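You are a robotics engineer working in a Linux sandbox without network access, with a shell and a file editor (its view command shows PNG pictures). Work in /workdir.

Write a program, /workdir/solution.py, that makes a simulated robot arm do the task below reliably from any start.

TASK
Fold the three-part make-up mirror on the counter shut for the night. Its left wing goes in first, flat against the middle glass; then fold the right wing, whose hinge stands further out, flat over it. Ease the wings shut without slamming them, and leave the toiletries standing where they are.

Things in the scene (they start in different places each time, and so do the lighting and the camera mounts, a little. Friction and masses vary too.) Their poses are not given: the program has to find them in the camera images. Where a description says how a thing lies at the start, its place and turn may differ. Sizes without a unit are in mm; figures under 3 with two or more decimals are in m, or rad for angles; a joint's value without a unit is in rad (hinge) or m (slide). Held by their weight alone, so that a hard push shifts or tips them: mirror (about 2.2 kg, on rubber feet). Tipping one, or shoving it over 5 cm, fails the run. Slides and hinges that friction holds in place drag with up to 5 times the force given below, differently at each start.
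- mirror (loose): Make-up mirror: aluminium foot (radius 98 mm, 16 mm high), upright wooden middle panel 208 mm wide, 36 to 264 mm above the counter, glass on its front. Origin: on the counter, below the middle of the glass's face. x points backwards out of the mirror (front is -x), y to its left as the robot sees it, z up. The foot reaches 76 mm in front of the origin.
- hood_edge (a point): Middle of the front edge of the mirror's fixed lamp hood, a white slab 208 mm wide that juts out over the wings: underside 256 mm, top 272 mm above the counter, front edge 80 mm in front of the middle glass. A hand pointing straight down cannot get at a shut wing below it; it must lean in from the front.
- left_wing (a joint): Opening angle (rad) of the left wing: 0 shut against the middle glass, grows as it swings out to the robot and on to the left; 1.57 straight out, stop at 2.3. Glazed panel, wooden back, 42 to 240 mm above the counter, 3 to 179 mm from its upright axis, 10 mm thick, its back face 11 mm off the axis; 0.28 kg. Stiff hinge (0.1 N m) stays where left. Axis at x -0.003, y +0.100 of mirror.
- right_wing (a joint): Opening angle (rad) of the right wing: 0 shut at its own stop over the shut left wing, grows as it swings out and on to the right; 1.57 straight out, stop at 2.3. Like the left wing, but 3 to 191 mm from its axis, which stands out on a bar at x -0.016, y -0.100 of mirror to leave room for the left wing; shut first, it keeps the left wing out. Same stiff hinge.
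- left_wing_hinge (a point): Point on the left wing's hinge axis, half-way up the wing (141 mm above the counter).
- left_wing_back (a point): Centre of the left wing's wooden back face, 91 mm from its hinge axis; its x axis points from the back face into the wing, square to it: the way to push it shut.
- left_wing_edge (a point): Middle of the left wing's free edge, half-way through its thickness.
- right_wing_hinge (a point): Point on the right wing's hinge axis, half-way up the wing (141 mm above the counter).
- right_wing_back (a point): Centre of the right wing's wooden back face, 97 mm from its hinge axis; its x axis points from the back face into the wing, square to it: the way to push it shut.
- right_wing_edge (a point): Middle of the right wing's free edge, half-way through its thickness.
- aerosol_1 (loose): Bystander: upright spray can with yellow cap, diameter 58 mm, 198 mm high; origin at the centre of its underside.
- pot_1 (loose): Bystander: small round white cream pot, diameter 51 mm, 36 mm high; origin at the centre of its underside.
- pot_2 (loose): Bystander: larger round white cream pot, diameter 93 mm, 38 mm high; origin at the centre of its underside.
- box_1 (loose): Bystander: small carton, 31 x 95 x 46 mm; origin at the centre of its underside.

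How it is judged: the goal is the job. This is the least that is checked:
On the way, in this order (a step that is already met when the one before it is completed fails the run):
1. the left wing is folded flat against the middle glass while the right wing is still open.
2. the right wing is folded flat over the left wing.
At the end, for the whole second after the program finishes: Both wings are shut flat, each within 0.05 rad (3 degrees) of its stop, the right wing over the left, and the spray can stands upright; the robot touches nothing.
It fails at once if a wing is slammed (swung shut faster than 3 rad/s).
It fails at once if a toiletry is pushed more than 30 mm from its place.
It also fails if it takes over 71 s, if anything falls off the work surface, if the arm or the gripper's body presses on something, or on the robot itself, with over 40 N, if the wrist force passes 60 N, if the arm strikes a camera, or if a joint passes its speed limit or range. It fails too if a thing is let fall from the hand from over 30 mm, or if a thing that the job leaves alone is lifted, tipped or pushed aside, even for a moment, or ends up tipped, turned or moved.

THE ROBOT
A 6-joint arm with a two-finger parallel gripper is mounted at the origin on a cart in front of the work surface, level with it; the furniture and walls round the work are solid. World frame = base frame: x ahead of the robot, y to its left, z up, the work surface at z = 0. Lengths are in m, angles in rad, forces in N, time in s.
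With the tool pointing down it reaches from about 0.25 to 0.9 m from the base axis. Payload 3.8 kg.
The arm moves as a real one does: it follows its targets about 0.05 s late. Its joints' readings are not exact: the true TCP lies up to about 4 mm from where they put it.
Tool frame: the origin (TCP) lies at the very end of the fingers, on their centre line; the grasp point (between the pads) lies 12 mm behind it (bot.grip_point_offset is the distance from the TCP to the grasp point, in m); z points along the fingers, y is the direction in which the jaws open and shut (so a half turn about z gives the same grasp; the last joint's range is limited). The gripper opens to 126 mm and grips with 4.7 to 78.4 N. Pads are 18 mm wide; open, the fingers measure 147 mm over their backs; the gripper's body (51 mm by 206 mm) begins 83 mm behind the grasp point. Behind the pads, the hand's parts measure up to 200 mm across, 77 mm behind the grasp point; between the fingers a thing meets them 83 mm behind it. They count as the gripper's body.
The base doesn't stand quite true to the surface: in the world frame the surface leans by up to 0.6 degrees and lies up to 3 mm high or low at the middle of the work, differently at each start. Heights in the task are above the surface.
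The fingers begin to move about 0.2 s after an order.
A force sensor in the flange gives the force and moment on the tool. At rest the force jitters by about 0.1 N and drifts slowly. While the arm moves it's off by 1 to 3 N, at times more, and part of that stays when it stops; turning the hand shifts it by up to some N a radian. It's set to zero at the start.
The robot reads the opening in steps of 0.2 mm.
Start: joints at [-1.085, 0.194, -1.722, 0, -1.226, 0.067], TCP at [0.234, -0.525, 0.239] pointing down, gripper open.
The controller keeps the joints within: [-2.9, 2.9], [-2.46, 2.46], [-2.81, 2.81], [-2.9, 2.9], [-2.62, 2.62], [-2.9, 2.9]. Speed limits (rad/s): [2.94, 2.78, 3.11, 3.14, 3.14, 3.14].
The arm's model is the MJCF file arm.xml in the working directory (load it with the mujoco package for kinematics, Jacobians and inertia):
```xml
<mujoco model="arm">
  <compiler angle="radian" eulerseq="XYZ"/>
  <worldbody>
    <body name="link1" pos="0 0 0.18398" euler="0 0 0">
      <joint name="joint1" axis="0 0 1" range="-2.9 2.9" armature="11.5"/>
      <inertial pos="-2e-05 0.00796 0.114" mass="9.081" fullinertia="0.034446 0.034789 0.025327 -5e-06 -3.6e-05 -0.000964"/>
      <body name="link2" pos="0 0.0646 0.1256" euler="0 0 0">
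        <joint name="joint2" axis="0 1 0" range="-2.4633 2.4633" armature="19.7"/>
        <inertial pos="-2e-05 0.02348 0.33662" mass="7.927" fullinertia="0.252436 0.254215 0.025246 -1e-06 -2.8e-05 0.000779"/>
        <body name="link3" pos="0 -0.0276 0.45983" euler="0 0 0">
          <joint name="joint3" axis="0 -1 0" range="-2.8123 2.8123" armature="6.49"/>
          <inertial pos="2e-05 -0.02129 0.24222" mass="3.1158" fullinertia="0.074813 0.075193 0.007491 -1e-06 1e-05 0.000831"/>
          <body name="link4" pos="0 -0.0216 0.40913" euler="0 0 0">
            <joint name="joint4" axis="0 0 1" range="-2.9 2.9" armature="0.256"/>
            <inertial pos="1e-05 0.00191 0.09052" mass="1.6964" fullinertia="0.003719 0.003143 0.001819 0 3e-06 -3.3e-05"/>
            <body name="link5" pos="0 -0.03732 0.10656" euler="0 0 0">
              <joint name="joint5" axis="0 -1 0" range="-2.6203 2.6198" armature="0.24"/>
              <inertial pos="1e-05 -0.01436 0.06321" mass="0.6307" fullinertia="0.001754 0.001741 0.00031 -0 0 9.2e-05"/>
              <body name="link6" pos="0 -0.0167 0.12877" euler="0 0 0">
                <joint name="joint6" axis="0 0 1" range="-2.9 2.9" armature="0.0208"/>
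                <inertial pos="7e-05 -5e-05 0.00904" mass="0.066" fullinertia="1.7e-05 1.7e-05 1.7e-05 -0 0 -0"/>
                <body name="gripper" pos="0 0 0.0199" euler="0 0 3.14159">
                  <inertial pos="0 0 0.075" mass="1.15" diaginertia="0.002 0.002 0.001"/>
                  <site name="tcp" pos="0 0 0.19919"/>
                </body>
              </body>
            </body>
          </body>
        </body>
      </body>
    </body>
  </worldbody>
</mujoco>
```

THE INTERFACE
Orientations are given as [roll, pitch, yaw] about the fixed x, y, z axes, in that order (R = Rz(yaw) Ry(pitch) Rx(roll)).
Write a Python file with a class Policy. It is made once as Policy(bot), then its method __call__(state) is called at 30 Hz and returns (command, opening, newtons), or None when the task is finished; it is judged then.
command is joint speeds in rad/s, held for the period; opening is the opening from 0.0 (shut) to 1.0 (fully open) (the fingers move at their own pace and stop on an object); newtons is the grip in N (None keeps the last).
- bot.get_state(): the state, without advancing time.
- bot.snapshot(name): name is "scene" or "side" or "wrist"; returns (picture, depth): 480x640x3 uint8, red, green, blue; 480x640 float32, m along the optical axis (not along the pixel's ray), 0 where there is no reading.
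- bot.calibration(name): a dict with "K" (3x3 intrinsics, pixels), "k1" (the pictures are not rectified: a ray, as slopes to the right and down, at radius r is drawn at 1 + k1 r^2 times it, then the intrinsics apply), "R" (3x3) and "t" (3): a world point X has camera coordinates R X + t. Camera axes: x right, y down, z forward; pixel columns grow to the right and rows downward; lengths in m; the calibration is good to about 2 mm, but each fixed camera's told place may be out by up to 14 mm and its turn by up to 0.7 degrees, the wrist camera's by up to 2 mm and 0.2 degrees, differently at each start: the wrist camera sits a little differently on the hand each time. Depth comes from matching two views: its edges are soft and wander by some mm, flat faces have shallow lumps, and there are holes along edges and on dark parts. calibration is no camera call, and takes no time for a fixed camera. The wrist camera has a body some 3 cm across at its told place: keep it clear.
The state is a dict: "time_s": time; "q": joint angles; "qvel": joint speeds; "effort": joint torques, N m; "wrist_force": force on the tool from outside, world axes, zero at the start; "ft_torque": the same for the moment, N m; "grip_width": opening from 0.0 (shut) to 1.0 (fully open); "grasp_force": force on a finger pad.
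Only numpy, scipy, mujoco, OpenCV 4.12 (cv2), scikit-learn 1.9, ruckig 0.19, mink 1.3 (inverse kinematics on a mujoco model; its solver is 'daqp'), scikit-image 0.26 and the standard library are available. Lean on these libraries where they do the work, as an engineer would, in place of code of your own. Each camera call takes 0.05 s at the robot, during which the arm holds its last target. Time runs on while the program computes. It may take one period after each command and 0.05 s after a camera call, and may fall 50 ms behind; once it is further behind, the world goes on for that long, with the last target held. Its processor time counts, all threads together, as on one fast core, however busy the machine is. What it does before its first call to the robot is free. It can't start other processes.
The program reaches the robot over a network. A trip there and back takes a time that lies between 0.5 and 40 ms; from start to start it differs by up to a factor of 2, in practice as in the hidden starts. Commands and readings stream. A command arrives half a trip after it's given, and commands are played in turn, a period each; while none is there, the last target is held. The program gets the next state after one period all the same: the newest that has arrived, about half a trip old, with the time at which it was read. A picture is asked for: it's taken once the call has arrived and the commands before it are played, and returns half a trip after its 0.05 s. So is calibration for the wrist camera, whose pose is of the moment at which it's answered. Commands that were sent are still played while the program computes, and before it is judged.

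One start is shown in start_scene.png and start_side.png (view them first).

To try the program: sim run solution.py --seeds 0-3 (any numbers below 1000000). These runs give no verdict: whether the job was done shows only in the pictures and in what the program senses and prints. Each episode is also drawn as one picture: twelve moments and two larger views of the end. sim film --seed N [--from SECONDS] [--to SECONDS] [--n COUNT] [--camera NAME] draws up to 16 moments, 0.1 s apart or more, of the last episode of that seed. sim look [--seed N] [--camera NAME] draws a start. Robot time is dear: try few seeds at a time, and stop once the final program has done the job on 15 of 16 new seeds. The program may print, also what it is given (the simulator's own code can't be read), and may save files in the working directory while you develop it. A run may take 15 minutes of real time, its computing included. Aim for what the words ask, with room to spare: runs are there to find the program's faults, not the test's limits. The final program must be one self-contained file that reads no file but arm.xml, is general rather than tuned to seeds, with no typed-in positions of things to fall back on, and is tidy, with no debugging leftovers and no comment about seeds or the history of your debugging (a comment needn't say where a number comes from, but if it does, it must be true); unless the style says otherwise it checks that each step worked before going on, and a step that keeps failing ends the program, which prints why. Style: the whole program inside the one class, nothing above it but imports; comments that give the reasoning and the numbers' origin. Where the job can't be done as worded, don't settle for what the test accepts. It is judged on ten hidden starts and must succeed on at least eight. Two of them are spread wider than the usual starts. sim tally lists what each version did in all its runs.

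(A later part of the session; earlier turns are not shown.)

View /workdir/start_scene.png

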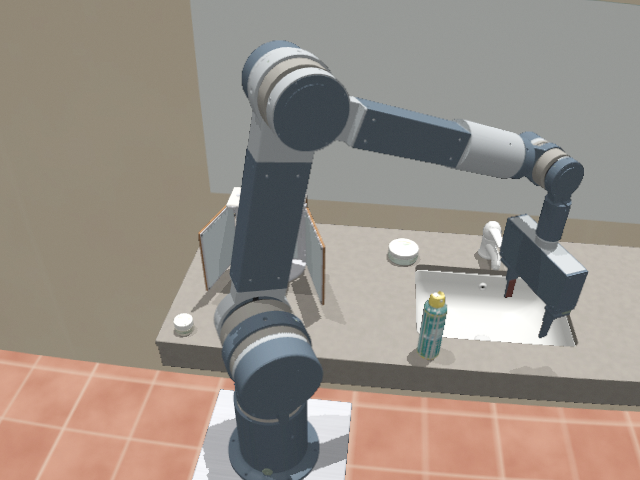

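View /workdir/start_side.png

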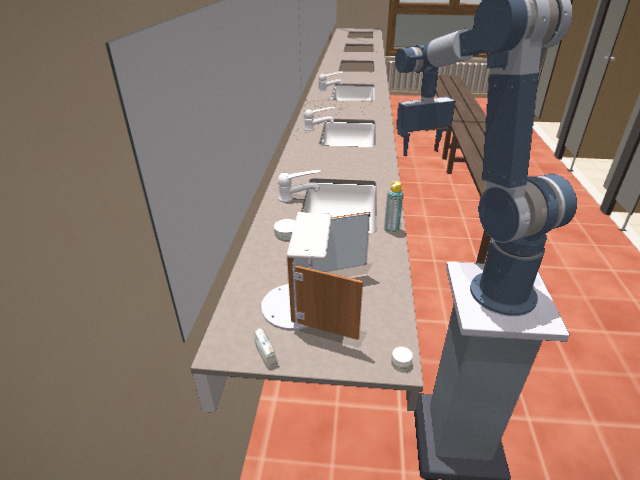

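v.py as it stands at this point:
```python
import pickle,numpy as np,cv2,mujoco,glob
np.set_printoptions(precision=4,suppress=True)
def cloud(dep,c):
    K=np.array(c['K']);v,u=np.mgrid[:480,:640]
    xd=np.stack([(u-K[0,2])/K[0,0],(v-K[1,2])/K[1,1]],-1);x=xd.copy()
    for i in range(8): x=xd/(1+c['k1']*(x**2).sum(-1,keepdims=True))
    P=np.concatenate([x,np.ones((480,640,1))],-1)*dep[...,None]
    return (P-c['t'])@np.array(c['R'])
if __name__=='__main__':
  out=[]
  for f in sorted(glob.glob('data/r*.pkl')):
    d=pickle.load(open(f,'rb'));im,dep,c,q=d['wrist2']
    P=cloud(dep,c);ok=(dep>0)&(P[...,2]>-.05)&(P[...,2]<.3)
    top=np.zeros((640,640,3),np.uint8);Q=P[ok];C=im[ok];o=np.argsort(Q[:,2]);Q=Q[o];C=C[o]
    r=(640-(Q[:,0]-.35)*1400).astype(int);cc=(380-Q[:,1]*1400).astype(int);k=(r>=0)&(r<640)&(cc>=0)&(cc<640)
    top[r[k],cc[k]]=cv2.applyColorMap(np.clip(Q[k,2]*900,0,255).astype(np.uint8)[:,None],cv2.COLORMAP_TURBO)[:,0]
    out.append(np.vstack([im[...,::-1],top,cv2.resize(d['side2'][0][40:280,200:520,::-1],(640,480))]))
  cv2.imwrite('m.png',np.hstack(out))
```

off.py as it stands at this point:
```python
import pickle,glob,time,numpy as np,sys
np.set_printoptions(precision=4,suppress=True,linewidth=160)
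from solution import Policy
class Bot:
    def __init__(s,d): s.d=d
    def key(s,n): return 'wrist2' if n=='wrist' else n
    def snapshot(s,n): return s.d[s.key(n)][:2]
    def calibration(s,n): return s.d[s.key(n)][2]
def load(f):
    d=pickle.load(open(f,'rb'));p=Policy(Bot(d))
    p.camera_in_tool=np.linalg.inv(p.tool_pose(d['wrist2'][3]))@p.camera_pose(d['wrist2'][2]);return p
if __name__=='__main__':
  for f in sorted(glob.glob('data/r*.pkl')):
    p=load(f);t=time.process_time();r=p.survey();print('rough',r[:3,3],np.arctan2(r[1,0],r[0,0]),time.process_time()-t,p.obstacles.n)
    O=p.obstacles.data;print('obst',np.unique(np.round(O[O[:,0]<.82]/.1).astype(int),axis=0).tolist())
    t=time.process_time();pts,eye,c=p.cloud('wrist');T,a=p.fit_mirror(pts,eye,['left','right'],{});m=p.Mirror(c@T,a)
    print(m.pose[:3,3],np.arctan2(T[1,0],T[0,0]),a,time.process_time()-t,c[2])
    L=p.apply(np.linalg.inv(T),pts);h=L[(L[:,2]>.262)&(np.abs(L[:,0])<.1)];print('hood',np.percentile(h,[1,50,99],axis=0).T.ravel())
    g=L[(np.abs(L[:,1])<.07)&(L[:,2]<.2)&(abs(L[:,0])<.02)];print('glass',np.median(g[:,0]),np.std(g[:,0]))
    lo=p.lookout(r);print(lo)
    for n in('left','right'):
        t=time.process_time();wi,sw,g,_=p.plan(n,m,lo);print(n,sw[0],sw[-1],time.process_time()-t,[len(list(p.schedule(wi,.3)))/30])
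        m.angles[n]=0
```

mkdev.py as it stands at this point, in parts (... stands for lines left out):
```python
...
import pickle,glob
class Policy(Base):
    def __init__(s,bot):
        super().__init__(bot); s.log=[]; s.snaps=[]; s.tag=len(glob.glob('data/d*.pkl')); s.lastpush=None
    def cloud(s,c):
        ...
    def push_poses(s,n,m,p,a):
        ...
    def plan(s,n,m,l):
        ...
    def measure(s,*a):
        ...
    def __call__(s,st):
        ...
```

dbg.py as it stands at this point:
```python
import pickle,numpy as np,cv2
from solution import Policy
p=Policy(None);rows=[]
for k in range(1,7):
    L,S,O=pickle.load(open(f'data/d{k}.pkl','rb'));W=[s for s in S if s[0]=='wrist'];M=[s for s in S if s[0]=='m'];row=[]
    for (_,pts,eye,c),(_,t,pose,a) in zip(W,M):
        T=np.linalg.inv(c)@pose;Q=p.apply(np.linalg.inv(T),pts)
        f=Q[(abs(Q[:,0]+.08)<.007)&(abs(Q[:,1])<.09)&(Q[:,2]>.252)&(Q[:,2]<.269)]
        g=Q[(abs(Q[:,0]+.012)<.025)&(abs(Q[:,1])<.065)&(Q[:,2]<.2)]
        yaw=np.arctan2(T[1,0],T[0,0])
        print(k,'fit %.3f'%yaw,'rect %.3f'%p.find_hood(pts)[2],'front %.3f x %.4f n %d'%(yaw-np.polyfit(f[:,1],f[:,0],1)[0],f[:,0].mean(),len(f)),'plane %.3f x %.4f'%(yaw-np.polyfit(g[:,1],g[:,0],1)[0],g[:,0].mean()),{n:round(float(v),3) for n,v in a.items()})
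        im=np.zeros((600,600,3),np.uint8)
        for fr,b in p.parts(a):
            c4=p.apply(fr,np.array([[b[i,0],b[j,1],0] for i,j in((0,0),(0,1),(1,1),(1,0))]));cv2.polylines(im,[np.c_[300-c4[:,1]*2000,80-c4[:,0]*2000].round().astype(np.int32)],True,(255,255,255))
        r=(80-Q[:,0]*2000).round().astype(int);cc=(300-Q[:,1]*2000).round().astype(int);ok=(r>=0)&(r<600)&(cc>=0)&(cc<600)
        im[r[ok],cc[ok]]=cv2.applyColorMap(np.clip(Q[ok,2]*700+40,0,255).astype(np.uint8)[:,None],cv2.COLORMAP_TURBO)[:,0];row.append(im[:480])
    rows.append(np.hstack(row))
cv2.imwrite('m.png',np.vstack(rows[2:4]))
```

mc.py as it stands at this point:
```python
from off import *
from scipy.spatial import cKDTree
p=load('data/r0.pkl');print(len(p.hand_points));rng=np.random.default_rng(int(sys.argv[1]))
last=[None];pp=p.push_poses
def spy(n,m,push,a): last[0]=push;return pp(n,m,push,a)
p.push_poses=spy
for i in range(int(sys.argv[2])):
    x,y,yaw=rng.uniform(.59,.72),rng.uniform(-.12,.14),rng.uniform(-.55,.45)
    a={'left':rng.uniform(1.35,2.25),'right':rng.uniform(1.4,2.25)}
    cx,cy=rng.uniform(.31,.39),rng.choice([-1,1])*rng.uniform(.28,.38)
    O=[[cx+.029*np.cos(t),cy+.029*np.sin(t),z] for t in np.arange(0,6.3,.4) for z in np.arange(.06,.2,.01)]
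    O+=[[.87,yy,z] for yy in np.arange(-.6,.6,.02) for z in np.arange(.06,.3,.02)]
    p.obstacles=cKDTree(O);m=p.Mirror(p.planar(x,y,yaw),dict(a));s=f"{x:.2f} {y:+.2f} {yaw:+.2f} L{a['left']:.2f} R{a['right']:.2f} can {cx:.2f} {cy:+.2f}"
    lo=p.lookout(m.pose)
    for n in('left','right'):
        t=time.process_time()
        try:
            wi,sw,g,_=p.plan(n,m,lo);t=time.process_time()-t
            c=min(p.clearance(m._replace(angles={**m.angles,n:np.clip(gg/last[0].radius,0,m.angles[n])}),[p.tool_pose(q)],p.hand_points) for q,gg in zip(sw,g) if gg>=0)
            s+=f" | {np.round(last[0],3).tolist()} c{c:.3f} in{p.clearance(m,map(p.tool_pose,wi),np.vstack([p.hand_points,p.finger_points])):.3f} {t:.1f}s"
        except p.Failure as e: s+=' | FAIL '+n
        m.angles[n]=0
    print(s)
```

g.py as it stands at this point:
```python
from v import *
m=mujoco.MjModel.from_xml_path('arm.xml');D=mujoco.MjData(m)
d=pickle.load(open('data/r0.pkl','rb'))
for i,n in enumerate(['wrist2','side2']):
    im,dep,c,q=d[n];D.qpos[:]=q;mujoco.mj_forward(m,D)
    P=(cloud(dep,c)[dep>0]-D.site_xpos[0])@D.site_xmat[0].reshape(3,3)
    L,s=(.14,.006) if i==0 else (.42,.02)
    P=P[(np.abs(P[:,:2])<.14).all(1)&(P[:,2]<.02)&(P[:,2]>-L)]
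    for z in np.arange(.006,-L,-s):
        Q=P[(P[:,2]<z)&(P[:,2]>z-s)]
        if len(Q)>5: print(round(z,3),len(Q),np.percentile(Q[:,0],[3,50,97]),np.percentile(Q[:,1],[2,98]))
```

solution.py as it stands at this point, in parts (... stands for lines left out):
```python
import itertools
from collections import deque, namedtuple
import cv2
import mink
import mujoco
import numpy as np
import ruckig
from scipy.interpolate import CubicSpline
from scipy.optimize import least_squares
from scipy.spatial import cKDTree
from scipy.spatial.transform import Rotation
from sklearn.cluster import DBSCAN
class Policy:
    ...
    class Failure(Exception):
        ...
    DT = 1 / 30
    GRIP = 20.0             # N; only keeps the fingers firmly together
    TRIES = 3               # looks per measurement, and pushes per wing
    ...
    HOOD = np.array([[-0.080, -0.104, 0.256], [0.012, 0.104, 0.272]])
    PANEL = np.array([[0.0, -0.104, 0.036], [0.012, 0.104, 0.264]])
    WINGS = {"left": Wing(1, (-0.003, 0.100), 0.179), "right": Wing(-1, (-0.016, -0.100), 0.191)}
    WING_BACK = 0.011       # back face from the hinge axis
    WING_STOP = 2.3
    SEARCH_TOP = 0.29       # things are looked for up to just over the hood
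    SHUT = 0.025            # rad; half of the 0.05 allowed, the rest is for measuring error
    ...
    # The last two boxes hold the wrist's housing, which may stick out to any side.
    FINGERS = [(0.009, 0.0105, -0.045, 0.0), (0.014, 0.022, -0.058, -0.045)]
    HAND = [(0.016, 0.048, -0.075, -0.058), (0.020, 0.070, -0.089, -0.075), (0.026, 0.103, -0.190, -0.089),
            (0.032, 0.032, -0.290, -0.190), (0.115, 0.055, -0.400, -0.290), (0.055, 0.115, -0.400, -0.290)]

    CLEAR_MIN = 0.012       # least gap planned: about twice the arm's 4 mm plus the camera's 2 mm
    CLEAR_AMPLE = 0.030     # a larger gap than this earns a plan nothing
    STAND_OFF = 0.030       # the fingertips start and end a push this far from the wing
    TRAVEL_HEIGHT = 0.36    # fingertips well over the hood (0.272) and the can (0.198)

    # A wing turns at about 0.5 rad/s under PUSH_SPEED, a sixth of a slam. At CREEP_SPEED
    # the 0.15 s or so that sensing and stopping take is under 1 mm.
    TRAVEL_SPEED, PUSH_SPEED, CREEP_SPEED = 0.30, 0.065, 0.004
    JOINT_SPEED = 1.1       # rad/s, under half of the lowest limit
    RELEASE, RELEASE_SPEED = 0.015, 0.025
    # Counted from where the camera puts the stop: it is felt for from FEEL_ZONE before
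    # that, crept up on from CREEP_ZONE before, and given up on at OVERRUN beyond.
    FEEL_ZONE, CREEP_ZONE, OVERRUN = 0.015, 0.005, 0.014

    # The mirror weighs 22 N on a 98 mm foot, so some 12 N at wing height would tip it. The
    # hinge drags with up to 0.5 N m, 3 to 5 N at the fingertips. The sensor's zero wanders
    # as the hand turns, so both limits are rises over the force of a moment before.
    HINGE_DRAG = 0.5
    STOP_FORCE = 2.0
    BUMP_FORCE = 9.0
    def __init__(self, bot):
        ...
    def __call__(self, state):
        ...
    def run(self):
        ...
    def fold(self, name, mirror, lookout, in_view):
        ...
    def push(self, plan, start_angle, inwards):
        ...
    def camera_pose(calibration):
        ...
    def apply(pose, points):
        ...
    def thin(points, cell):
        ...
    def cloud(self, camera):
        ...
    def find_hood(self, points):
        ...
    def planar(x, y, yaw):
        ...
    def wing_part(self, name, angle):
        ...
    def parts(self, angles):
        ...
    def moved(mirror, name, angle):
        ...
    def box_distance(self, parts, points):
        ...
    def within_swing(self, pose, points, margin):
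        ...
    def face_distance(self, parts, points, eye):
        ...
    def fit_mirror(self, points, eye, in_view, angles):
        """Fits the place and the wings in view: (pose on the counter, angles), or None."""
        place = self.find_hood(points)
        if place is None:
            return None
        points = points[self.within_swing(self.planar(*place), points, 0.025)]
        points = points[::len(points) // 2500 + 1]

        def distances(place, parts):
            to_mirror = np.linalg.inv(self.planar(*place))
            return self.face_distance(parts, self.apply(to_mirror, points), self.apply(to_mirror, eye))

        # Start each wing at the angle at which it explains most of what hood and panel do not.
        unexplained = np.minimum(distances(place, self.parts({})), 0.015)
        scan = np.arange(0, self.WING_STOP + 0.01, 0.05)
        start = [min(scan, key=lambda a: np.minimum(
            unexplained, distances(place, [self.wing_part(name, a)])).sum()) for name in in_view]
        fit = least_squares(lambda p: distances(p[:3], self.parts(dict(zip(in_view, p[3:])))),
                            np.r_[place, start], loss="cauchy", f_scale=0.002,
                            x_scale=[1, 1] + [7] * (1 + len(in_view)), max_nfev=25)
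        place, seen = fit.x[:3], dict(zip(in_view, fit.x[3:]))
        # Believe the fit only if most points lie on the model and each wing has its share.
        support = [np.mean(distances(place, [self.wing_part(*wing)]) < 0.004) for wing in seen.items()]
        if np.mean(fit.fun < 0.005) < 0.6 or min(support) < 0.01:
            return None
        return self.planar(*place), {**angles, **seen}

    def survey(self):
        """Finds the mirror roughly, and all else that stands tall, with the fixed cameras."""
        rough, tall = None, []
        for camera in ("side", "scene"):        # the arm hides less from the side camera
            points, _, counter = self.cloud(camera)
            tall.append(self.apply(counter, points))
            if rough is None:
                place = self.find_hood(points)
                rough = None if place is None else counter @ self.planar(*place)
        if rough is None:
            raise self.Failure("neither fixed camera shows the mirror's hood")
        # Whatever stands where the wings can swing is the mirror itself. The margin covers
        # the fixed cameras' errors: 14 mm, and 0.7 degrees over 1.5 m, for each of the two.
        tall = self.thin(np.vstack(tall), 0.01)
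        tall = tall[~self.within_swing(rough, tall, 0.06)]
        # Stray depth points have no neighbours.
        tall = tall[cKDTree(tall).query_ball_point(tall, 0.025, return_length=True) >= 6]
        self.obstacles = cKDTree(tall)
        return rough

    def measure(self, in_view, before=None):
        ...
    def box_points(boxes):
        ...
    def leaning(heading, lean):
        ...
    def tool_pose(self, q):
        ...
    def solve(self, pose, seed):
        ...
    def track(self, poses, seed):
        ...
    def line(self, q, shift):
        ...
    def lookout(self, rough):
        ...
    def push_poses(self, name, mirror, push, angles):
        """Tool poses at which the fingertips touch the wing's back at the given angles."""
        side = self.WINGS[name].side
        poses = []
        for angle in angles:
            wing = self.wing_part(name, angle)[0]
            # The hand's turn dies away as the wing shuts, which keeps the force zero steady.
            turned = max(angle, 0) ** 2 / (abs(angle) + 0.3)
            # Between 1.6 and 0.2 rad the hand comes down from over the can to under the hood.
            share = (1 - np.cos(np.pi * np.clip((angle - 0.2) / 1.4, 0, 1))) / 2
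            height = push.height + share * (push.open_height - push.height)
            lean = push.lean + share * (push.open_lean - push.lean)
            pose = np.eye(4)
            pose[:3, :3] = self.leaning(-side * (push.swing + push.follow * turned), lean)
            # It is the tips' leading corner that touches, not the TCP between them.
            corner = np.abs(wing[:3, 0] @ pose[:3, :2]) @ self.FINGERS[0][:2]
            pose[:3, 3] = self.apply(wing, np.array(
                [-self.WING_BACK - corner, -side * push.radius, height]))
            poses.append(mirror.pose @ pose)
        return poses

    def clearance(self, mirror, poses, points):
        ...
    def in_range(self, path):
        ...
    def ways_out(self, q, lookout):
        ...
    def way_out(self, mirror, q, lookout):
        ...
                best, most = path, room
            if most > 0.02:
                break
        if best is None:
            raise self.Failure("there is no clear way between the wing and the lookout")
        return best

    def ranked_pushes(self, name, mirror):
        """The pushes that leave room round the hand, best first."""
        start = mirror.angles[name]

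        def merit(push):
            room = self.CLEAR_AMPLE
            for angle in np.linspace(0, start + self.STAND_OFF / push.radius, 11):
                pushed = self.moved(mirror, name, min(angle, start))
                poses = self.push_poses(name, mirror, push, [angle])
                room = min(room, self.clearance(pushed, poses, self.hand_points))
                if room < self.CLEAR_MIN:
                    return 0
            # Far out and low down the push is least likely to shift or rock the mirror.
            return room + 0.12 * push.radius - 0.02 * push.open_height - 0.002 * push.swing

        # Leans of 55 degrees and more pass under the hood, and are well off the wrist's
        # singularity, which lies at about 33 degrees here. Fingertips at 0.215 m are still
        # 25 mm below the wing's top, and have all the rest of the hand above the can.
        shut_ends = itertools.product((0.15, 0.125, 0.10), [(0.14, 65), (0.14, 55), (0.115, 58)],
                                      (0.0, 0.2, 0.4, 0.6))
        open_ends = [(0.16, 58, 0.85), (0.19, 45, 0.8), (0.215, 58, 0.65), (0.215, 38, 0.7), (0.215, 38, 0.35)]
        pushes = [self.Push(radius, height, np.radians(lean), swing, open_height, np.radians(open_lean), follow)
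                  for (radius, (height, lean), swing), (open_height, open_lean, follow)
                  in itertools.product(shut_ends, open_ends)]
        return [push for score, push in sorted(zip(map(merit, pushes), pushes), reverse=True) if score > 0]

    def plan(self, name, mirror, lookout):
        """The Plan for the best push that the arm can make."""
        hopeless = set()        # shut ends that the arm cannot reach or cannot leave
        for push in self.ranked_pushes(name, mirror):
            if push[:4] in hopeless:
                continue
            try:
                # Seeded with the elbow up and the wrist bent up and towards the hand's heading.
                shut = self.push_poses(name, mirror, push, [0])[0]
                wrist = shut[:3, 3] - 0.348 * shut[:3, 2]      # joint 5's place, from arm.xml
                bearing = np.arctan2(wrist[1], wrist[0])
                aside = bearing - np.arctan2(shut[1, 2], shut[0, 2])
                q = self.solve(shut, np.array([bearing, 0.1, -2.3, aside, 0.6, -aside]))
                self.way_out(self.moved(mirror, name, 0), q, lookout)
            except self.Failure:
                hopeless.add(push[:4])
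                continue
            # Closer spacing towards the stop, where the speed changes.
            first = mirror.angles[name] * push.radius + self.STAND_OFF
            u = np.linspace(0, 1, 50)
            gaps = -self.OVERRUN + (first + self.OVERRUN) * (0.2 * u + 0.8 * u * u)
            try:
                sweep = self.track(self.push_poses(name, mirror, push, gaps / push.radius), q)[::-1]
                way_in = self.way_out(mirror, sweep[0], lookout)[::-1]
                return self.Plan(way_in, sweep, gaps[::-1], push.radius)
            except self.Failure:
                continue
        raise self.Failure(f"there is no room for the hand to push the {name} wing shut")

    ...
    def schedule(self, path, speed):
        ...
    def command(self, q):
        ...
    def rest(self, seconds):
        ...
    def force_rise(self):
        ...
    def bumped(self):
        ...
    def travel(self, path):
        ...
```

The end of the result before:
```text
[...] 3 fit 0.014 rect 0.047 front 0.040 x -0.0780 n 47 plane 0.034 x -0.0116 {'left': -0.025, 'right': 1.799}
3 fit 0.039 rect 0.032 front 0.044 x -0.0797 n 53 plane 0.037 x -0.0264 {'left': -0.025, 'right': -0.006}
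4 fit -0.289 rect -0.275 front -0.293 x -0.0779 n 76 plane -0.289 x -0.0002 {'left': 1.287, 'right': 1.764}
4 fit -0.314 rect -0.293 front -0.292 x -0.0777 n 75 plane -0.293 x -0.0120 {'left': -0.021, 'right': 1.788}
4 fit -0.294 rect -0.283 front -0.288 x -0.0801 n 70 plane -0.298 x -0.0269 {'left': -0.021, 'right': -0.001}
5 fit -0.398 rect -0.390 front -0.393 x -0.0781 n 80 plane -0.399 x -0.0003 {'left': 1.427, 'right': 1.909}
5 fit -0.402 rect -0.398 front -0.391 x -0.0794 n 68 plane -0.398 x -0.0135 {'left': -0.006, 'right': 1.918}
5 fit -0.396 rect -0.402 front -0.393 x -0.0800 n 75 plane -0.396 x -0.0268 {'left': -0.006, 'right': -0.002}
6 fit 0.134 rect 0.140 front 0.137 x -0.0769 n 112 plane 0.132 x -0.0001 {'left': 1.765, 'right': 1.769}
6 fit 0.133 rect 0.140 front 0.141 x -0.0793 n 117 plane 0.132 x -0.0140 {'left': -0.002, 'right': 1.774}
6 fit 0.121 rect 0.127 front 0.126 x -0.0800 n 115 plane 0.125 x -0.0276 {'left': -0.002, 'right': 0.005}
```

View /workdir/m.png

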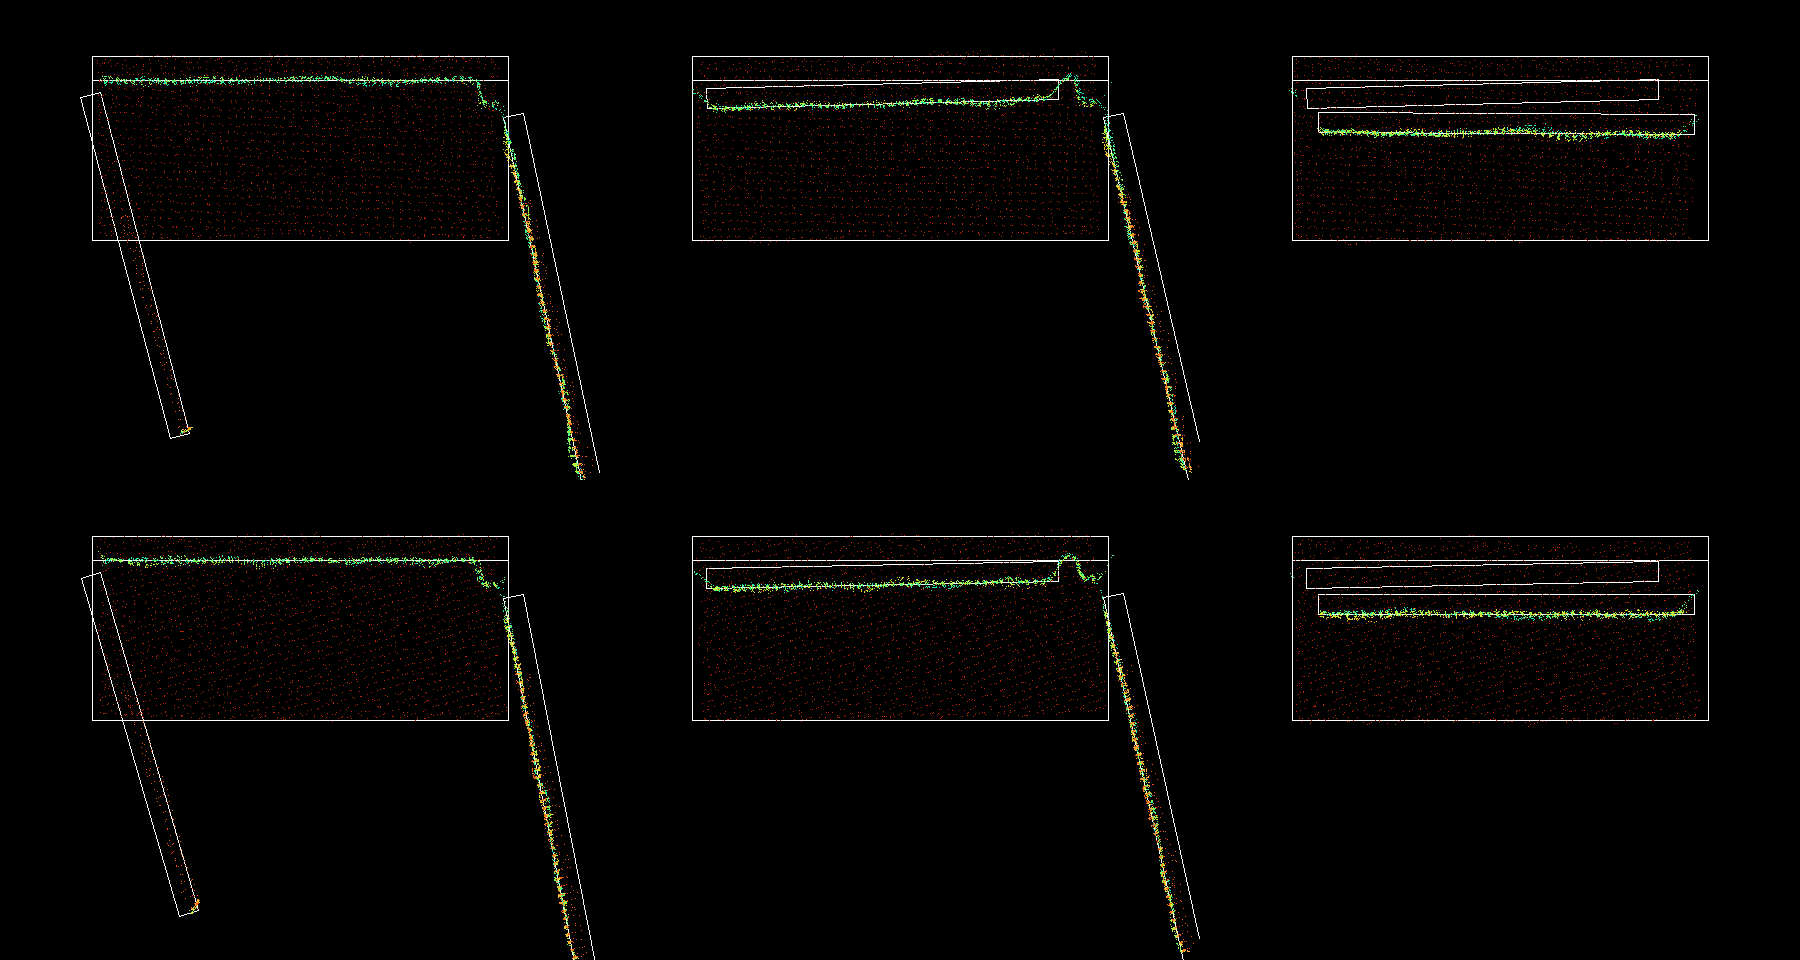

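```bash
cd /workdir; python - <<'E'
s=open('solution.py').read()
a=s.index("        points = points[self.within_swing(self.planar(*place), points, 0.025)]");b=s.index("    def survey(")
s=s[:a]+'''        points = points[self.within_swing(self.planar(*place), points, 0.025)]
        # The hood's front edge alone gives the yaw. It stays in view when the glass is
        # covered, and so is the true reference for whether a wing lies flat.
        yaw = self.hood_yaw(place, points)
        if yaw is None:
            return None

        def distances(xy, parts):
            to_mirror = np.linalg.inv(self.planar(*xy, yaw))
            return self.face_distance(parts, self.apply(to_mirror, points), self.apply(to_mirror, eye))

        # Start each wing at the angle at which it explains most of what hood and panel do not.
        unexplained = np.minimum(distances(place[:2], self.parts({})), 0.015)
        scan = np.arange(0, self.WING_STOP + 0.01, 0.05)
        start = [min(scan, key=lambda a: np.minimum(
            unexplained, distances(place[:2], [self.wing_part(name, a)])).sum()) for name in in_view]
        fit = least_squares(lambda p: distances(p[:2], self.parts(dict(zip(in_view, p[2:])))),
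                            np.r_[place[:2], start], loss="cauchy", f_scale=0.002,
                            x_scale=[1, 1] + [7] * len(in_view), max_nfev=25)
        xy, seen = fit.x[:2], dict(zip(in_view, fit.x[2:]))
        # Believe the fit only if most points lie on the model and each wing has some: even
        # seen edge-on, the 0.1 m of its top that sticks out under the hood gives about 60.
        support = [np.sum(distances(xy, [self.wing_part(*wing)]) < 0.004) for wing in seen.items()]
        if np.mean(fit.fun < 0.005) < 0.6 or min(support) < 25:
            return None
        return self.planar(*xy, yaw), {**angles, **seen}

    def hood_yaw(self, place, points):
        """The mirror's yaw from a line through the hood's foremost points, or None."""
        local = self.apply(np.linalg.inv(self.planar(*place)), points)
        local = local[(local[:, 2] > self.HOOD[0, 2]) & (np.abs(local[:, 0] - self.HOOD[0, 0]) < 0.015)]
        # Strips 10 mm wide, short of the rounded corners.
        strips = [local[np.abs(local[:, 1] - y) < 0.005] for y in np.arange(-0.085, 0.09, 0.01)]
        edge = np.array([strip[strip[:, 0].argmin()] for strip in strips if len(strip)])
        if len(edge) < 12:
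            return None
        return place[2] - np.polyfit(edge[:, 1], edge[:, 0], 1)[0]

'''+s[b:]
s=s.replace('''            # It is the tips' leading corner that touches, not the TCP between them.
            corner = np.abs(wing[:3, 0] @ pose[:3, :2]) @ self.FINGERS[0][:2]
            pose[:3, 3] = self.apply(wing, np.array(
                [-self.WING_BACK - corner, -side * push.radius, height]))
''','''            pose[:3, 3] = self.apply(wing, np.array([-self.WING_BACK, -side * push.radius, height]))
''')
s=s.replace("FEEL_ZONE, CREEP_ZONE, OVERRUN = 0.015, 0.005, 0.014","FEEL_ZONE, CREEP_ZONE, OVERRUN = 0.018, 0.008, 0.010").replace("STAND_OFF = 0.030       # the fingertips start and end a push this far from the wing","STAND_OFF = 0.036       # the TCP starts a push this far behind the wing")
open('solution.py','w').write(s)
E
cat > dbg.py <<'E'
import pickle,numpy as np,time,glob
from solution import Policy
p=Policy(None)
for k in range(1,len(glob.glob('data/d*.pkl'))):
    L,S,O=pickle.load(open(f'data/d{k}.pkl','rb'));W=[s for s in S if s[0]=='wrist'];o=''
    for (_,pts,eye,c),v in zip(W,(['left','right'],['left','right'],['right'])):
        t=time.process_time();T,a=p.fit_mirror(pts,eye,v,{});t=time.process_time()-t;I=np.linalg.inv(T);pts=pts[p.within_swing(T,pts,.025)]
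        sup=[int(np.sum(p.face_distance([p.wing_part(*w)],p.apply(I,pts),p.apply(I,eye))<.004)) for w in a.items()]
        inl=np.mean(p.face_distance(p.parts(a),p.apply(I,pts),p.apply(I,eye))<.005)
        o+=' | %.4f %.4f %.3f '%(T[0,3],T[1,3],np.arctan2(T[1,0],T[0,0]))+str(np.round(list(a.values()),3))+str(sup)+' %.2f %.1fs'%(inl,t)
    print(o)
E
export OMP_NUM_THREADS=1; python dbg.py
sed -i 's/rng.uniform(.59,.72),rng.uniform(-.12,.14),rng.uniform(-.55,.45)/rng.uniform(.62,.69),rng.uniform(-.1,.11),rng.uniform(-.55,.4)/; s/uniform(1.35,2.25)/uniform(1.05,2.05)/; s/uniform(1.4,2.25)/uniform(1.55,2.15)/; s/uniform(.31,.39)/uniform(.30,.39)/; s/uniform(.28,.38)/uniform(.26,.38)/' mc.py
for i in 1 2 3 4; do python mc.py $i 30 > mc$i.txt & done; wait; cat mc?.txt | grep -E "FAIL|c-|c0.0[01]| [3-9]\..s"
```

```text
 | 0.6546 -0.0530 -0.250 [1.614 1.867][1981, 2515] 0.99 0.5s | 0.6571 -0.0528 -0.246 [0.003 1.865][1250, 2531] 0.98 0.3s | 0.6563 -0.0546 -0.249 [-0.002][1677] 1.00 0.2s
 | 0.6474 -0.0226 0.104 [1.437 1.777][210, 2454] 0.98 0.3s | 0.6498 -0.0226 0.107 [0.006 1.769][1326, 2468] 0.98 0.3s | 0.6495 -0.0251 0.091 [0.001][1716] 0.99 0.2s
 | 0.6626 0.0160 0.032 [1.313 1.782][175, 2379] 0.99 0.4s | 0.6652 0.0167 0.040 [-1.000e-03  1.773e+00][1157, 2377] 0.98 0.3s | 0.6644 0.0139 0.042 [-0.008][1663] 1.00 0.2s
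 | 0.6569 -0.0311 -0.292 [1.284 1.766][207, 2228] 0.98 0.3s | 0.6587 -0.0314 -0.294 [-0.003  1.769][1346, 2199] 0.97 0.3s | 0.6581 -0.0331 -0.288 [-0.005][1724] 1.00 0.2s
 | 0.6547 -0.0099 -0.392 [1.431 1.902][1426, 2314] 0.99 0.3s | 0.6571 -0.0094 -0.393 [-0.     1.909][1206, 2397] 0.98 0.3s | 0.6555 -0.0123 -0.391 [-0.006][1432] 1.00 0.2s
 | 0.6526 0.0637 0.137 [1.768 1.766][2023, 2379] 0.98 0.4s | 0.6550 0.0654 0.141 [0.004 1.767][1335, 2360] 0.97 0.3s | 0.6552 0.0614 0.124 [0.002][1693] 0.99 0.2s
0.66 +0.10 -0.41 L2.00 R1.74 can 0.34 -0.31 | FAIL left | FAIL right
0.65 -0.09 +0.06 L1.90 R1.91 can 0.32 -0.36 | [0.125, 0.14, 1.134, 0.4, 0.16, 1.012, 0.85] c0.024 in0.029 1.1s | [0.15, 0.14, 1.134, 0.2, 0.215, 0.663, 0.7] c0.015 in0.025 1.1s
0.68 -0.06 -0.47 L1.91 R2.07 can 0.38 +0.32 | [0.15, 0.115, 1.012, 0.4, 0.215, 0.663, 0.35] c0.016 in0.023 0.8s | [0.15, 0.14, 1.134, 0.2, 0.16, 1.012, 0.85] c0.029 in0.029 1.4s
0.64 -0.10 +0.06 L1.77 R2.05 can 0.33 -0.34 | [0.125, 0.14, 1.134, 0.2, 0.16, 1.012, 0.85] c0.026 in0.030 1.0s | [0.15, 0.14, 0.96, 0.2, 0.215, 0.663, 0.7] c0.019 in0.024 0.8s
0.63 +0.07 -0.49 L1.88 R1.65 can 0.33 -0.30 | FAIL left | FAIL right
0.64 +0.01 -0.36 L2.05 R1.70 can 0.32 -0.29 | FAIL left | [0.1, 0.14, 1.134, 0.4, 0.19, 0.785, 0.8] c0.023 in0.027 2.4s
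0.67 +0.05 -0.43 L1.43 R1.80 can 0.36 -0.31 | FAIL left | [0.1, 0.14, 1.134, 0.4, 0.215, 1.012, 0.65] c0.024 in0.028 4.2s
0.63 +0.01 +0.20 L1.35 R2.01 can 0.35 -0.28 | [0.125, 0.14, 1.134, 0.2, 0.16, 1.012, 0.85] c0.028 in0.030 1.0s | [0.15, 0.14, 1.134, 0.0, 0.215, 1.012, 0.65] c0.019 in0.025 0.7s
0.69 -0.02 -0.27 L1.90 R1.62 can 0.37 +0.31 | FAIL left | [0.15, 0.14, 1.134, 0.2, 0.16, 1.012, 0.85] c0.032 in0.030 1.4s
0.64 -0.02 +0.34 L1.25 R2.14 can 0.37 +0.34 | [0.125, 0.14, 1.134, 0.4, 0.19, 0.785, 0.8] c0.023 in0.027 2.0s | [0.15, 0.14, 1.134, 0.0, 0.215, 1.012, 0.65] c0.018 in0.025 2.0s
0.67 -0.01 -0.35 L1.96 R1.56 can 0.33 -0.29 | FAIL left | [0.125, 0.14, 1.134, 0.4, 0.19, 0.785, 0.8] c0.024 in0.028 2.8s
0.68 +0.03 +0.22 L1.68 R1.77 can 0.37 +0.26 | [0.1, 0.14, 1.134, 0.2, 0.215, 0.663, 0.7] c0.016 in0.025 0.9s | [0.15, 0.14, 1.134, 0.2, 0.16, 1.012, 0.85] c0.031 in0.030 1.9s
0.63 +0.10 -0.04 L1.82 R1.87 can 0.36 +0.28 | FAIL left | [0.15, 0.115, 1.012, 0.2, 0.16, 1.012, 0.85] c0.024 in0.030 1.8s
0.67 +0.02 -0.40 L2.00 R1.64 can 0.35 -0.28 | FAIL left | [0.1, 0.14, 1.134, 0.4, 0.19, 0.785, 0.8] c0.023 in0.027 3.8s
0.66 +0.10 +0.10 L1.44 R1.66 can 0.33 +0.37 | [0.1, 0.14, 1.134, 0.2, 0.215, 0.663, 0.7] c0.016 in0.026 1.0s | [0.15, 0.14, 1.134, 0.2, 0.16, 1.012, 0.85] c0.031 in0.030 1.9s
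0.64 +0.01 -0.34 L1.15 R1.57 can 0.36 +0.37 | FAIL left | [0.1, 0.14, 1.134, 0.4, 0.16, 1.012, 0.85] c0.024 in0.027 3.6s
0.68 -0.02 +0.37 L1.64 R2.01 can 0.34 -0.28 | [0.125, 0.14, 1.134, 0.2, 0.16, 1.012, 0.85] c0.028 in0.030 1.2s | [0.15, 0.14, 0.96, 0.0, 0.215, 0.663, 0.7] c0.013 in0.023 0.5s
0.66 +0.10 -0.33 L1.74 R1.88 can 0.30 +0.37 | FAIL left | [0.125, 0.14, 1.134, 0.4, 0.16, 1.012, 0.85] c0.024 in0.029 3.1s
0.69 -0.01 -0.25 L1.10 R1.78 can 0.33 +0.26 | FAIL left | [0.15, 0.14, 1.134, 0.2, 0.16, 1.012, 0.85] c0.031 in0.030 1.5s
0.68 -0.01 +0.38 L1.66 R2.13 can 0.30 +0.37 | [0.125, 0.14, 1.134, 0.4, 0.19, 0.785, 0.8] c0.023 in0.028 1.3s | [0.15, 0.14, 1.134, 0.0, 0.215, 1.012, 0.65] c0.018 in0.025 1.5s
0.66 +0.05 -0.37 L1.60 R1.72 can 0.31 +0.37 | FAIL left | [0.1, 0.14, 1.134, 0.2, 0.16, 1.012, 0.85] c0.026 in0.029 3.3s
0.69 +0.05 +0.15 L2.02 R1.71 can 0.32 +0.30 | [0.1, 0.14, 1.134, 0.2, 0.215, 0.663, 0.7] c0.016 in0.024 0.8s | [0.15, 0.14, 1.134, 0.2, 0.16, 1.012, 0.85] c0.031 in0.030 2.5s
0.67 +0.10 -0.40 L1.57 R1.96 can 0.34 -0.37 | [0.125, 0.14, 1.134, 0.4, 0.215, 1.012, 0.65] c0.024 in0.029 1.6s | [0.125, 0.14, 1.134, 0.4, 0.16, 1.012, 0.85] c0.024 in0.029 3.6s
0.67 +0.09 -0.44 L1.25 R1.59 can 0.37 -0.26 | FAIL left | FAIL right
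0.68 +0.05 +0.31 L1.32 R1.98 can 0.32 +0.27 | [0.125, 0.14, 1.134, 0.2, 0.215, 1.012, 0.65] c0.017 in0.028 1.4s | [0.15, 0.14, 1.134, 0.2, 0.215, 1.012, 0.65] c0.025 in0.026 2.2s
0.69 -0.04 +0.07 L1.75 R1.73 can 0.30 -0.30 | [0.1, 0.14, 1.134, 0.2, 0.16, 1.012, 0.85] c0.026 in0.030 0.7s | [0.15, 0.14, 0.96, 0.2, 0.215, 0.663, 0.7] c0.019 in0.025 0.9s
0.64 +0.09 +0.01 L1.52 R2.01 can 0.30 +0.34 | [0.15, 0.115, 1.012, 0.4, 0.215, 0.663, 0.35] c0.016 in0.024 0.7s | [0.15, 0.14, 1.134, 0.2, 0.16, 1.012, 0.85] c0.029 in0.029 1.6s
0.67 -0.05 +0.24 L1.71 R1.96 can 0.37 -0.31 | [0.1, 0.14, 1.134, 0.2, 0.16, 1.012, 0.85] c0.026 in0.029 1.4s | [0.15, 0.14, 0.96, 0.0, 0.215, 1.012, 0.65] c0.019 in0.025 0.7s
0.67 +0.08 -0.45 L1.90 R1.79 can 0.34 -0.34 | FAIL left | [0.1, 0.14, 1.134, 0.4, 0.16, 1.012, 0.85] c0.022 in0.028 3.4s
0.64 +0.08 -0.29 L1.61 R1.79 can 0.36 -0.28 | [0.1, 0.14, 1.134, 0.4, 0.215, 1.012, 0.65] c0.024 in0.020 0.9s | [0.1, 0.14, 1.134, 0.4, 0.19, 0.785, 0.8] c0.022 in0.027 3.0s
0.69 +0.03 +0.03 L2.02 R2.02 can 0.37 +0.27 | [0.15, 0.115, 1.012, 0.4, 0.215, 0.663, 0.35] c0.012 in0.023 0.6s | [0.15, 0.14, 1.134, 0.2, 0.16, 1.012, 0.85] c0.029 in0.029 1.5s
0.67 -0.02 +0.01 L1.72 R1.95 can 0.35 -0.28 | [0.15, 0.14, 1.134, 0.4, 0.16, 1.012, 0.85] c0.023 in0.029 1.4s | [0.15, 0.14, 1.134, 0.0, 0.215, 1.012, 0.65] c0.019 in0.025 1.1s
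0.64 +0.00 -0.46 L1.60 R2.10 can 0.35 -0.35 | [0.15, 0.14, 1.134, 0.4, 0.215, 1.012, 0.65] c0.024 in0.029 1.2s | [0.125, 0.14, 1.134, 0.4, 0.19, 0.785, 0.8] c0.019 in0.029 2.4s
0.65 +0.05 -0.47 L1.22 R1.86 can 0.34 +0.30 | FAIL left | [0.1, 0.14, 1.134, 0.4, 0.16, 1.012, 0.85] c0.024 in0.028 2.3s
0.63 +0.10 -0.32 L1.20 R1.72 can 0.33 +0.29 | FAIL left | [0.1, 0.14, 1.134, 0.4, 0.16, 1.012, 0.85] c0.025 in0.023 1.2s
0.66 +0.10 -0.43 L1.47 R1.95 can 0.38 +0.28 | FAIL left | [0.1, 0.14, 0.96, 0.4, 0.16, 1.012, 0.85] c0.017 in0.028 0.8s
0.66 +0.09 -0.50 L1.64 R1.65 can 0.37 +0.37 | FAIL left | FAIL right
0.64 +0.05 -0.26 L1.42 R2.01 can 0.34 +0.35 | FAIL left | [0.15, 0.115, 1.012, 0.2, 0.16, 1.012, 0.85] c0.029 in0.022 1.5s
0.66 +0.04 -0.24 L1.72 R1.92 can 0.37 +0.26 | FAIL left | [0.15, 0.14, 0.96, 0.2, 0.16, 1.012, 0.85] c0.027 in0.029 1.3s
0.63 +0.00 -0.08 L1.55 R2.13 can 0.33 +0.29 | [0.15, 0.115, 1.012, 0.4, 0.215, 0.663, 0.35] c0.017 in0.023 0.9s | [0.15, 0.14, 1.134, 0.2, 0.16, 1.012, 0.85] c0.029 in0.029 1.8s
0.65 -0.05 +0.11 L1.82 R1.66 can 0.34 -0.30 | [0.1, 0.14, 1.134, 0.4, 0.16, 1.012, 0.85] c0.024 in0.028 0.9s | [0.15, 0.14, 0.96, 0.2, 0.215, 0.663, 0.7] c0.019 in0.025 1.0s
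0.63 -0.05 +0.36 L1.93 R1.78 can 0.37 -0.37 | [0.125, 0.14, 1.134, 0.4, 0.16, 1.012, 0.85] c0.024 in0.029 1.0s | [0.15, 0.14, 0.96, 0.2, 0.215, 0.663, 0.7] c0.019 in0.025 0.9s
0.66 -0.09 +0.12 L1.58 R1.97 can 0.31 -0.30 | [0.1, 0.14, 1.134, 0.2, 0.16, 1.012, 0.85] c0.028 in0.029 1.5s | [0.15, 0.14, 0.96, 0.0, 0.215, 1.012, 0.65] c0.012 in0.025 0.7s
0.65 -0.03 +0.05 L1.62 R1.92 can 0.31 +0.29 | [0.15, 0.14, 1.134, 0.4, 0.19, 0.785, 0.8] c0.019 in0.028 1.1s | [0.15, 0.14, 1.134, 0.2, 0.16, 1.012, 0.85] c0.030 in0.029 1.6s
0.69 +0.02 -0.46 L1.20 R1.97 can 0.33 +0.35 | [0.125, 0.115, 1.012, 0.4, 0.19, 0.785, 0.8] c0.013 in0.027 1.2s | [0.15, 0.14, 1.134, 0.4, 0.16, 1.012, 0.85] c0.024 in0.030 2.6s
0.66 +0.07 +0.39 L1.76 R2.05 can 0.34 +0.35 | [0.125, 0.14, 1.134, 0.4, 0.19, 0.785, 0.8] c0.022 in0.028 1.3s | [0.15, 0.14, 1.134, 0.0, 0.215, 1.012, 0.65] c0.019 in0.025 1.5s
0.69 -0.10 +0.37 L1.22 R2.05 can 0.33 -0.28 | [0.1, 0.14, 1.134, 0.4, 0.16, 1.012, 0.85] c0.024 in0.027 1.1s | FAIL right
0.63 +0.08 -0.27 L1.87 R1.68 can 0.34 -0.36 | [0.1, 0.14, 1.134, 0.4, 0.215, 0.663, 0.7] c0.012 in0.017 1.4s | [0.1, 0.14, 1.134, 0.4, 0.16, 1.012, 0.85] c0.013 in0.020 4.8s
```

```bash
cd /workdir; cat > g.py <<'E'
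from v import *
m=mujoco.MjModel.from_xml_path('arm.xml');D=mujoco.MjData(m);rows=[]
for n,b in [('side2','link5'),('scene','link5'),('side','link5'),('side2','link4')]:
    row=[]
    d=pickle.load(open('data/r2.pkl','rb'));im,dep,c,q=d[n];D.qpos[:]=q;mujoco.mj_forward(m,D)
    g=cv2.morphologyEx(dep,cv2.MORPH_GRADIENT,np.ones((3,3),np.uint8));ok=(dep>0)&(g<.03*dep)
    P=(cloud(dep,c)[ok]-D.body(b).xpos)@D.body(b).xmat.reshape(3,3);C=im[ok];k=(np.abs(P)<.2).all(1);P=P[k];C=C[k]
    for i,j in((1,2),(0,2)):
        I=np.full((480,480,3),255,np.uint8)
        for t in np.arange(-.2,.21,.05):
            u=int(240+t*1200);cv2.line(I,(u,0),(u,480),(200,200,200) if abs(t)>.01 else (0,0,255));cv2.line(I,(0,u),(480,u),(200,200,200) if abs(t)>.01 else (0,0,255))
        for pt in P: cv2.circle(I,(int(240+pt[i]*1200),int(240-pt[j]*1200)),1,(0,0,0),-1)
        cv2.putText(I,f'{n} {b} '+'xyz'[i]+'xyz'[j],(5,20),0,.6,(255,0,0));row.append(I)
    rows.append(np.vstack(row))
cv2.imwrite('m.png',np.hstack(rows))
E
python g.py
cat > why.py <<'E'
from off import *
from scipy.spatial import cKDTree
from collections import Counter
import re,glob
p=load('data/r0.pkl');C=Counter()
def wrap(n):
    f=getattr(p,n)
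    def g(*a):
        try: r=f(*a)
        except p.Failure as e: C[n+':'+str(e)[:14]]+=1;raise
        if n=='ranked_pushes':C['ranked']=len(r)
        return r
    setattr(p,n,g)
for n in('ranked_pushes','track','way_out','solve'):wrap(n)
for l in [l for f in sorted(glob.glob('mc?.txt')) for l in open(f) if 'FAIL' in l]:
    x,y,yaw,L,R,cx,cy=map(float,re.findall(r'[-+]?\d\.\d+',l)[:7])
    O=[[cx+.029*np.cos(t),cy+.029*np.sin(t),z] for t in np.arange(0,6.3,.4) for z in np.arange(.06,.2,.01)]
    O+=[[.87,yy,z] for yy in np.arange(-.6,.6,.02) for z in np.arange(.06,.3,.02)]
    p.obstacles=cKDTree(O);m=p.Mirror(p.planar(x,y,yaw),dict(left=L,right=R));lo=p.lookout(m.pose)
    for n in('left','right'):
        C.clear()
        try: p.plan(n,m,lo)
        except p.Failure: print(l[:45],n,dict(C))
        m.angles[n]=0
E
OMP_NUM_THREADS=1 python why.py
```

View /workdir/m.png

```text
0.66 +0.10 -0.41 L2.00 R1.74 can 0.34 -0.31 | left {'ranked': 0}
0.63 +0.07 -0.49 L1.88 R1.65 can 0.33 -0.30 | left {'ranked': 0}
0.63 +0.07 -0.49 L1.88 R1.65 can 0.33 -0.30 | right {'ranked': 70, 'track:the arm cannot': 53, 'way_out:there is no cl': 11}
0.64 +0.01 -0.36 L2.05 R1.70 can 0.32 -0.29 | left {'ranked': 1, 'way_out:there is no cl': 1}
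0.69 -0.02 -0.27 L1.90 R1.62 can 0.37 +0.31 | left {'ranked': 0}
0.67 -0.01 -0.35 L1.96 R1.56 can 0.33 -0.29 | left {'ranked': 0}
0.63 +0.10 -0.04 L1.82 R1.87 can 0.36 +0.28 | left {'ranked': 0}
0.67 +0.02 -0.40 L2.00 R1.64 can 0.35 -0.28 | left {'ranked': 0}
0.64 +0.01 -0.34 L1.15 R1.57 can 0.36 +0.37 | left {'ranked': 3, 'way_out:there is no cl': 1}
0.66 +0.10 -0.33 L1.74 R1.88 can 0.30 +0.37 | left {'ranked': 2, 'way_out:there is no cl': 1}
0.69 -0.01 -0.25 L1.10 R1.78 can 0.33 +0.26 | left {'ranked': 6, 'way_out:there is no cl': 2}
0.66 +0.05 -0.37 L1.60 R1.72 can 0.31 +0.37 | left {'ranked': 3, 'way_out:there is no cl': 2}
0.67 +0.09 -0.44 L1.25 R1.59 can 0.37 -0.26 | left {'ranked': 17, 'way_out:there is no cl': 6}
0.67 +0.09 -0.44 L1.25 R1.59 can 0.37 -0.26 | right {'ranked': 70, 'track:the arm cannot': 37, 'way_out:there is no cl': 28}
0.67 +0.08 -0.45 L1.90 R1.79 can 0.34 -0.34 | left {'ranked': 0}
0.65 +0.05 -0.47 L1.22 R1.86 can 0.34 +0.30 | left {'ranked': 0}
0.63 +0.10 -0.32 L1.20 R1.72 can 0.33 +0.29 | left {'ranked': 0}
0.63 +0.10 -0.32 L1.20 R1.72 can 0.33 +0.29 | right {'ranked': 37, 'way_out:there is no cl': 25, 'track:the arm cannot': 5}
0.66 +0.10 -0.43 L1.47 R1.95 can 0.38 +0.28 | left {'ranked': 0}
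0.66 +0.09 -0.50 L1.64 R1.65 can 0.37 +0.37 | left {'ranked': 0}
0.66 +0.09 -0.50 L1.64 R1.65 can 0.37 +0.37 | right {'ranked': 66, 'track:the arm cannot': 29, 'way_out:there is no cl': 29}
0.64 +0.05 -0.26 L1.42 R2.01 can 0.34 +0.35 | left {'ranked': 5, 'way_out:there is no cl': 3}
0.66 +0.04 -0.24 L1.72 R1.92 can 0.37 +0.26 | left {'ranked': 0}
0.69 -0.10 +0.37 L1.22 R2.05 can 0.33 -0.28 | right {'ranked': 0}
```

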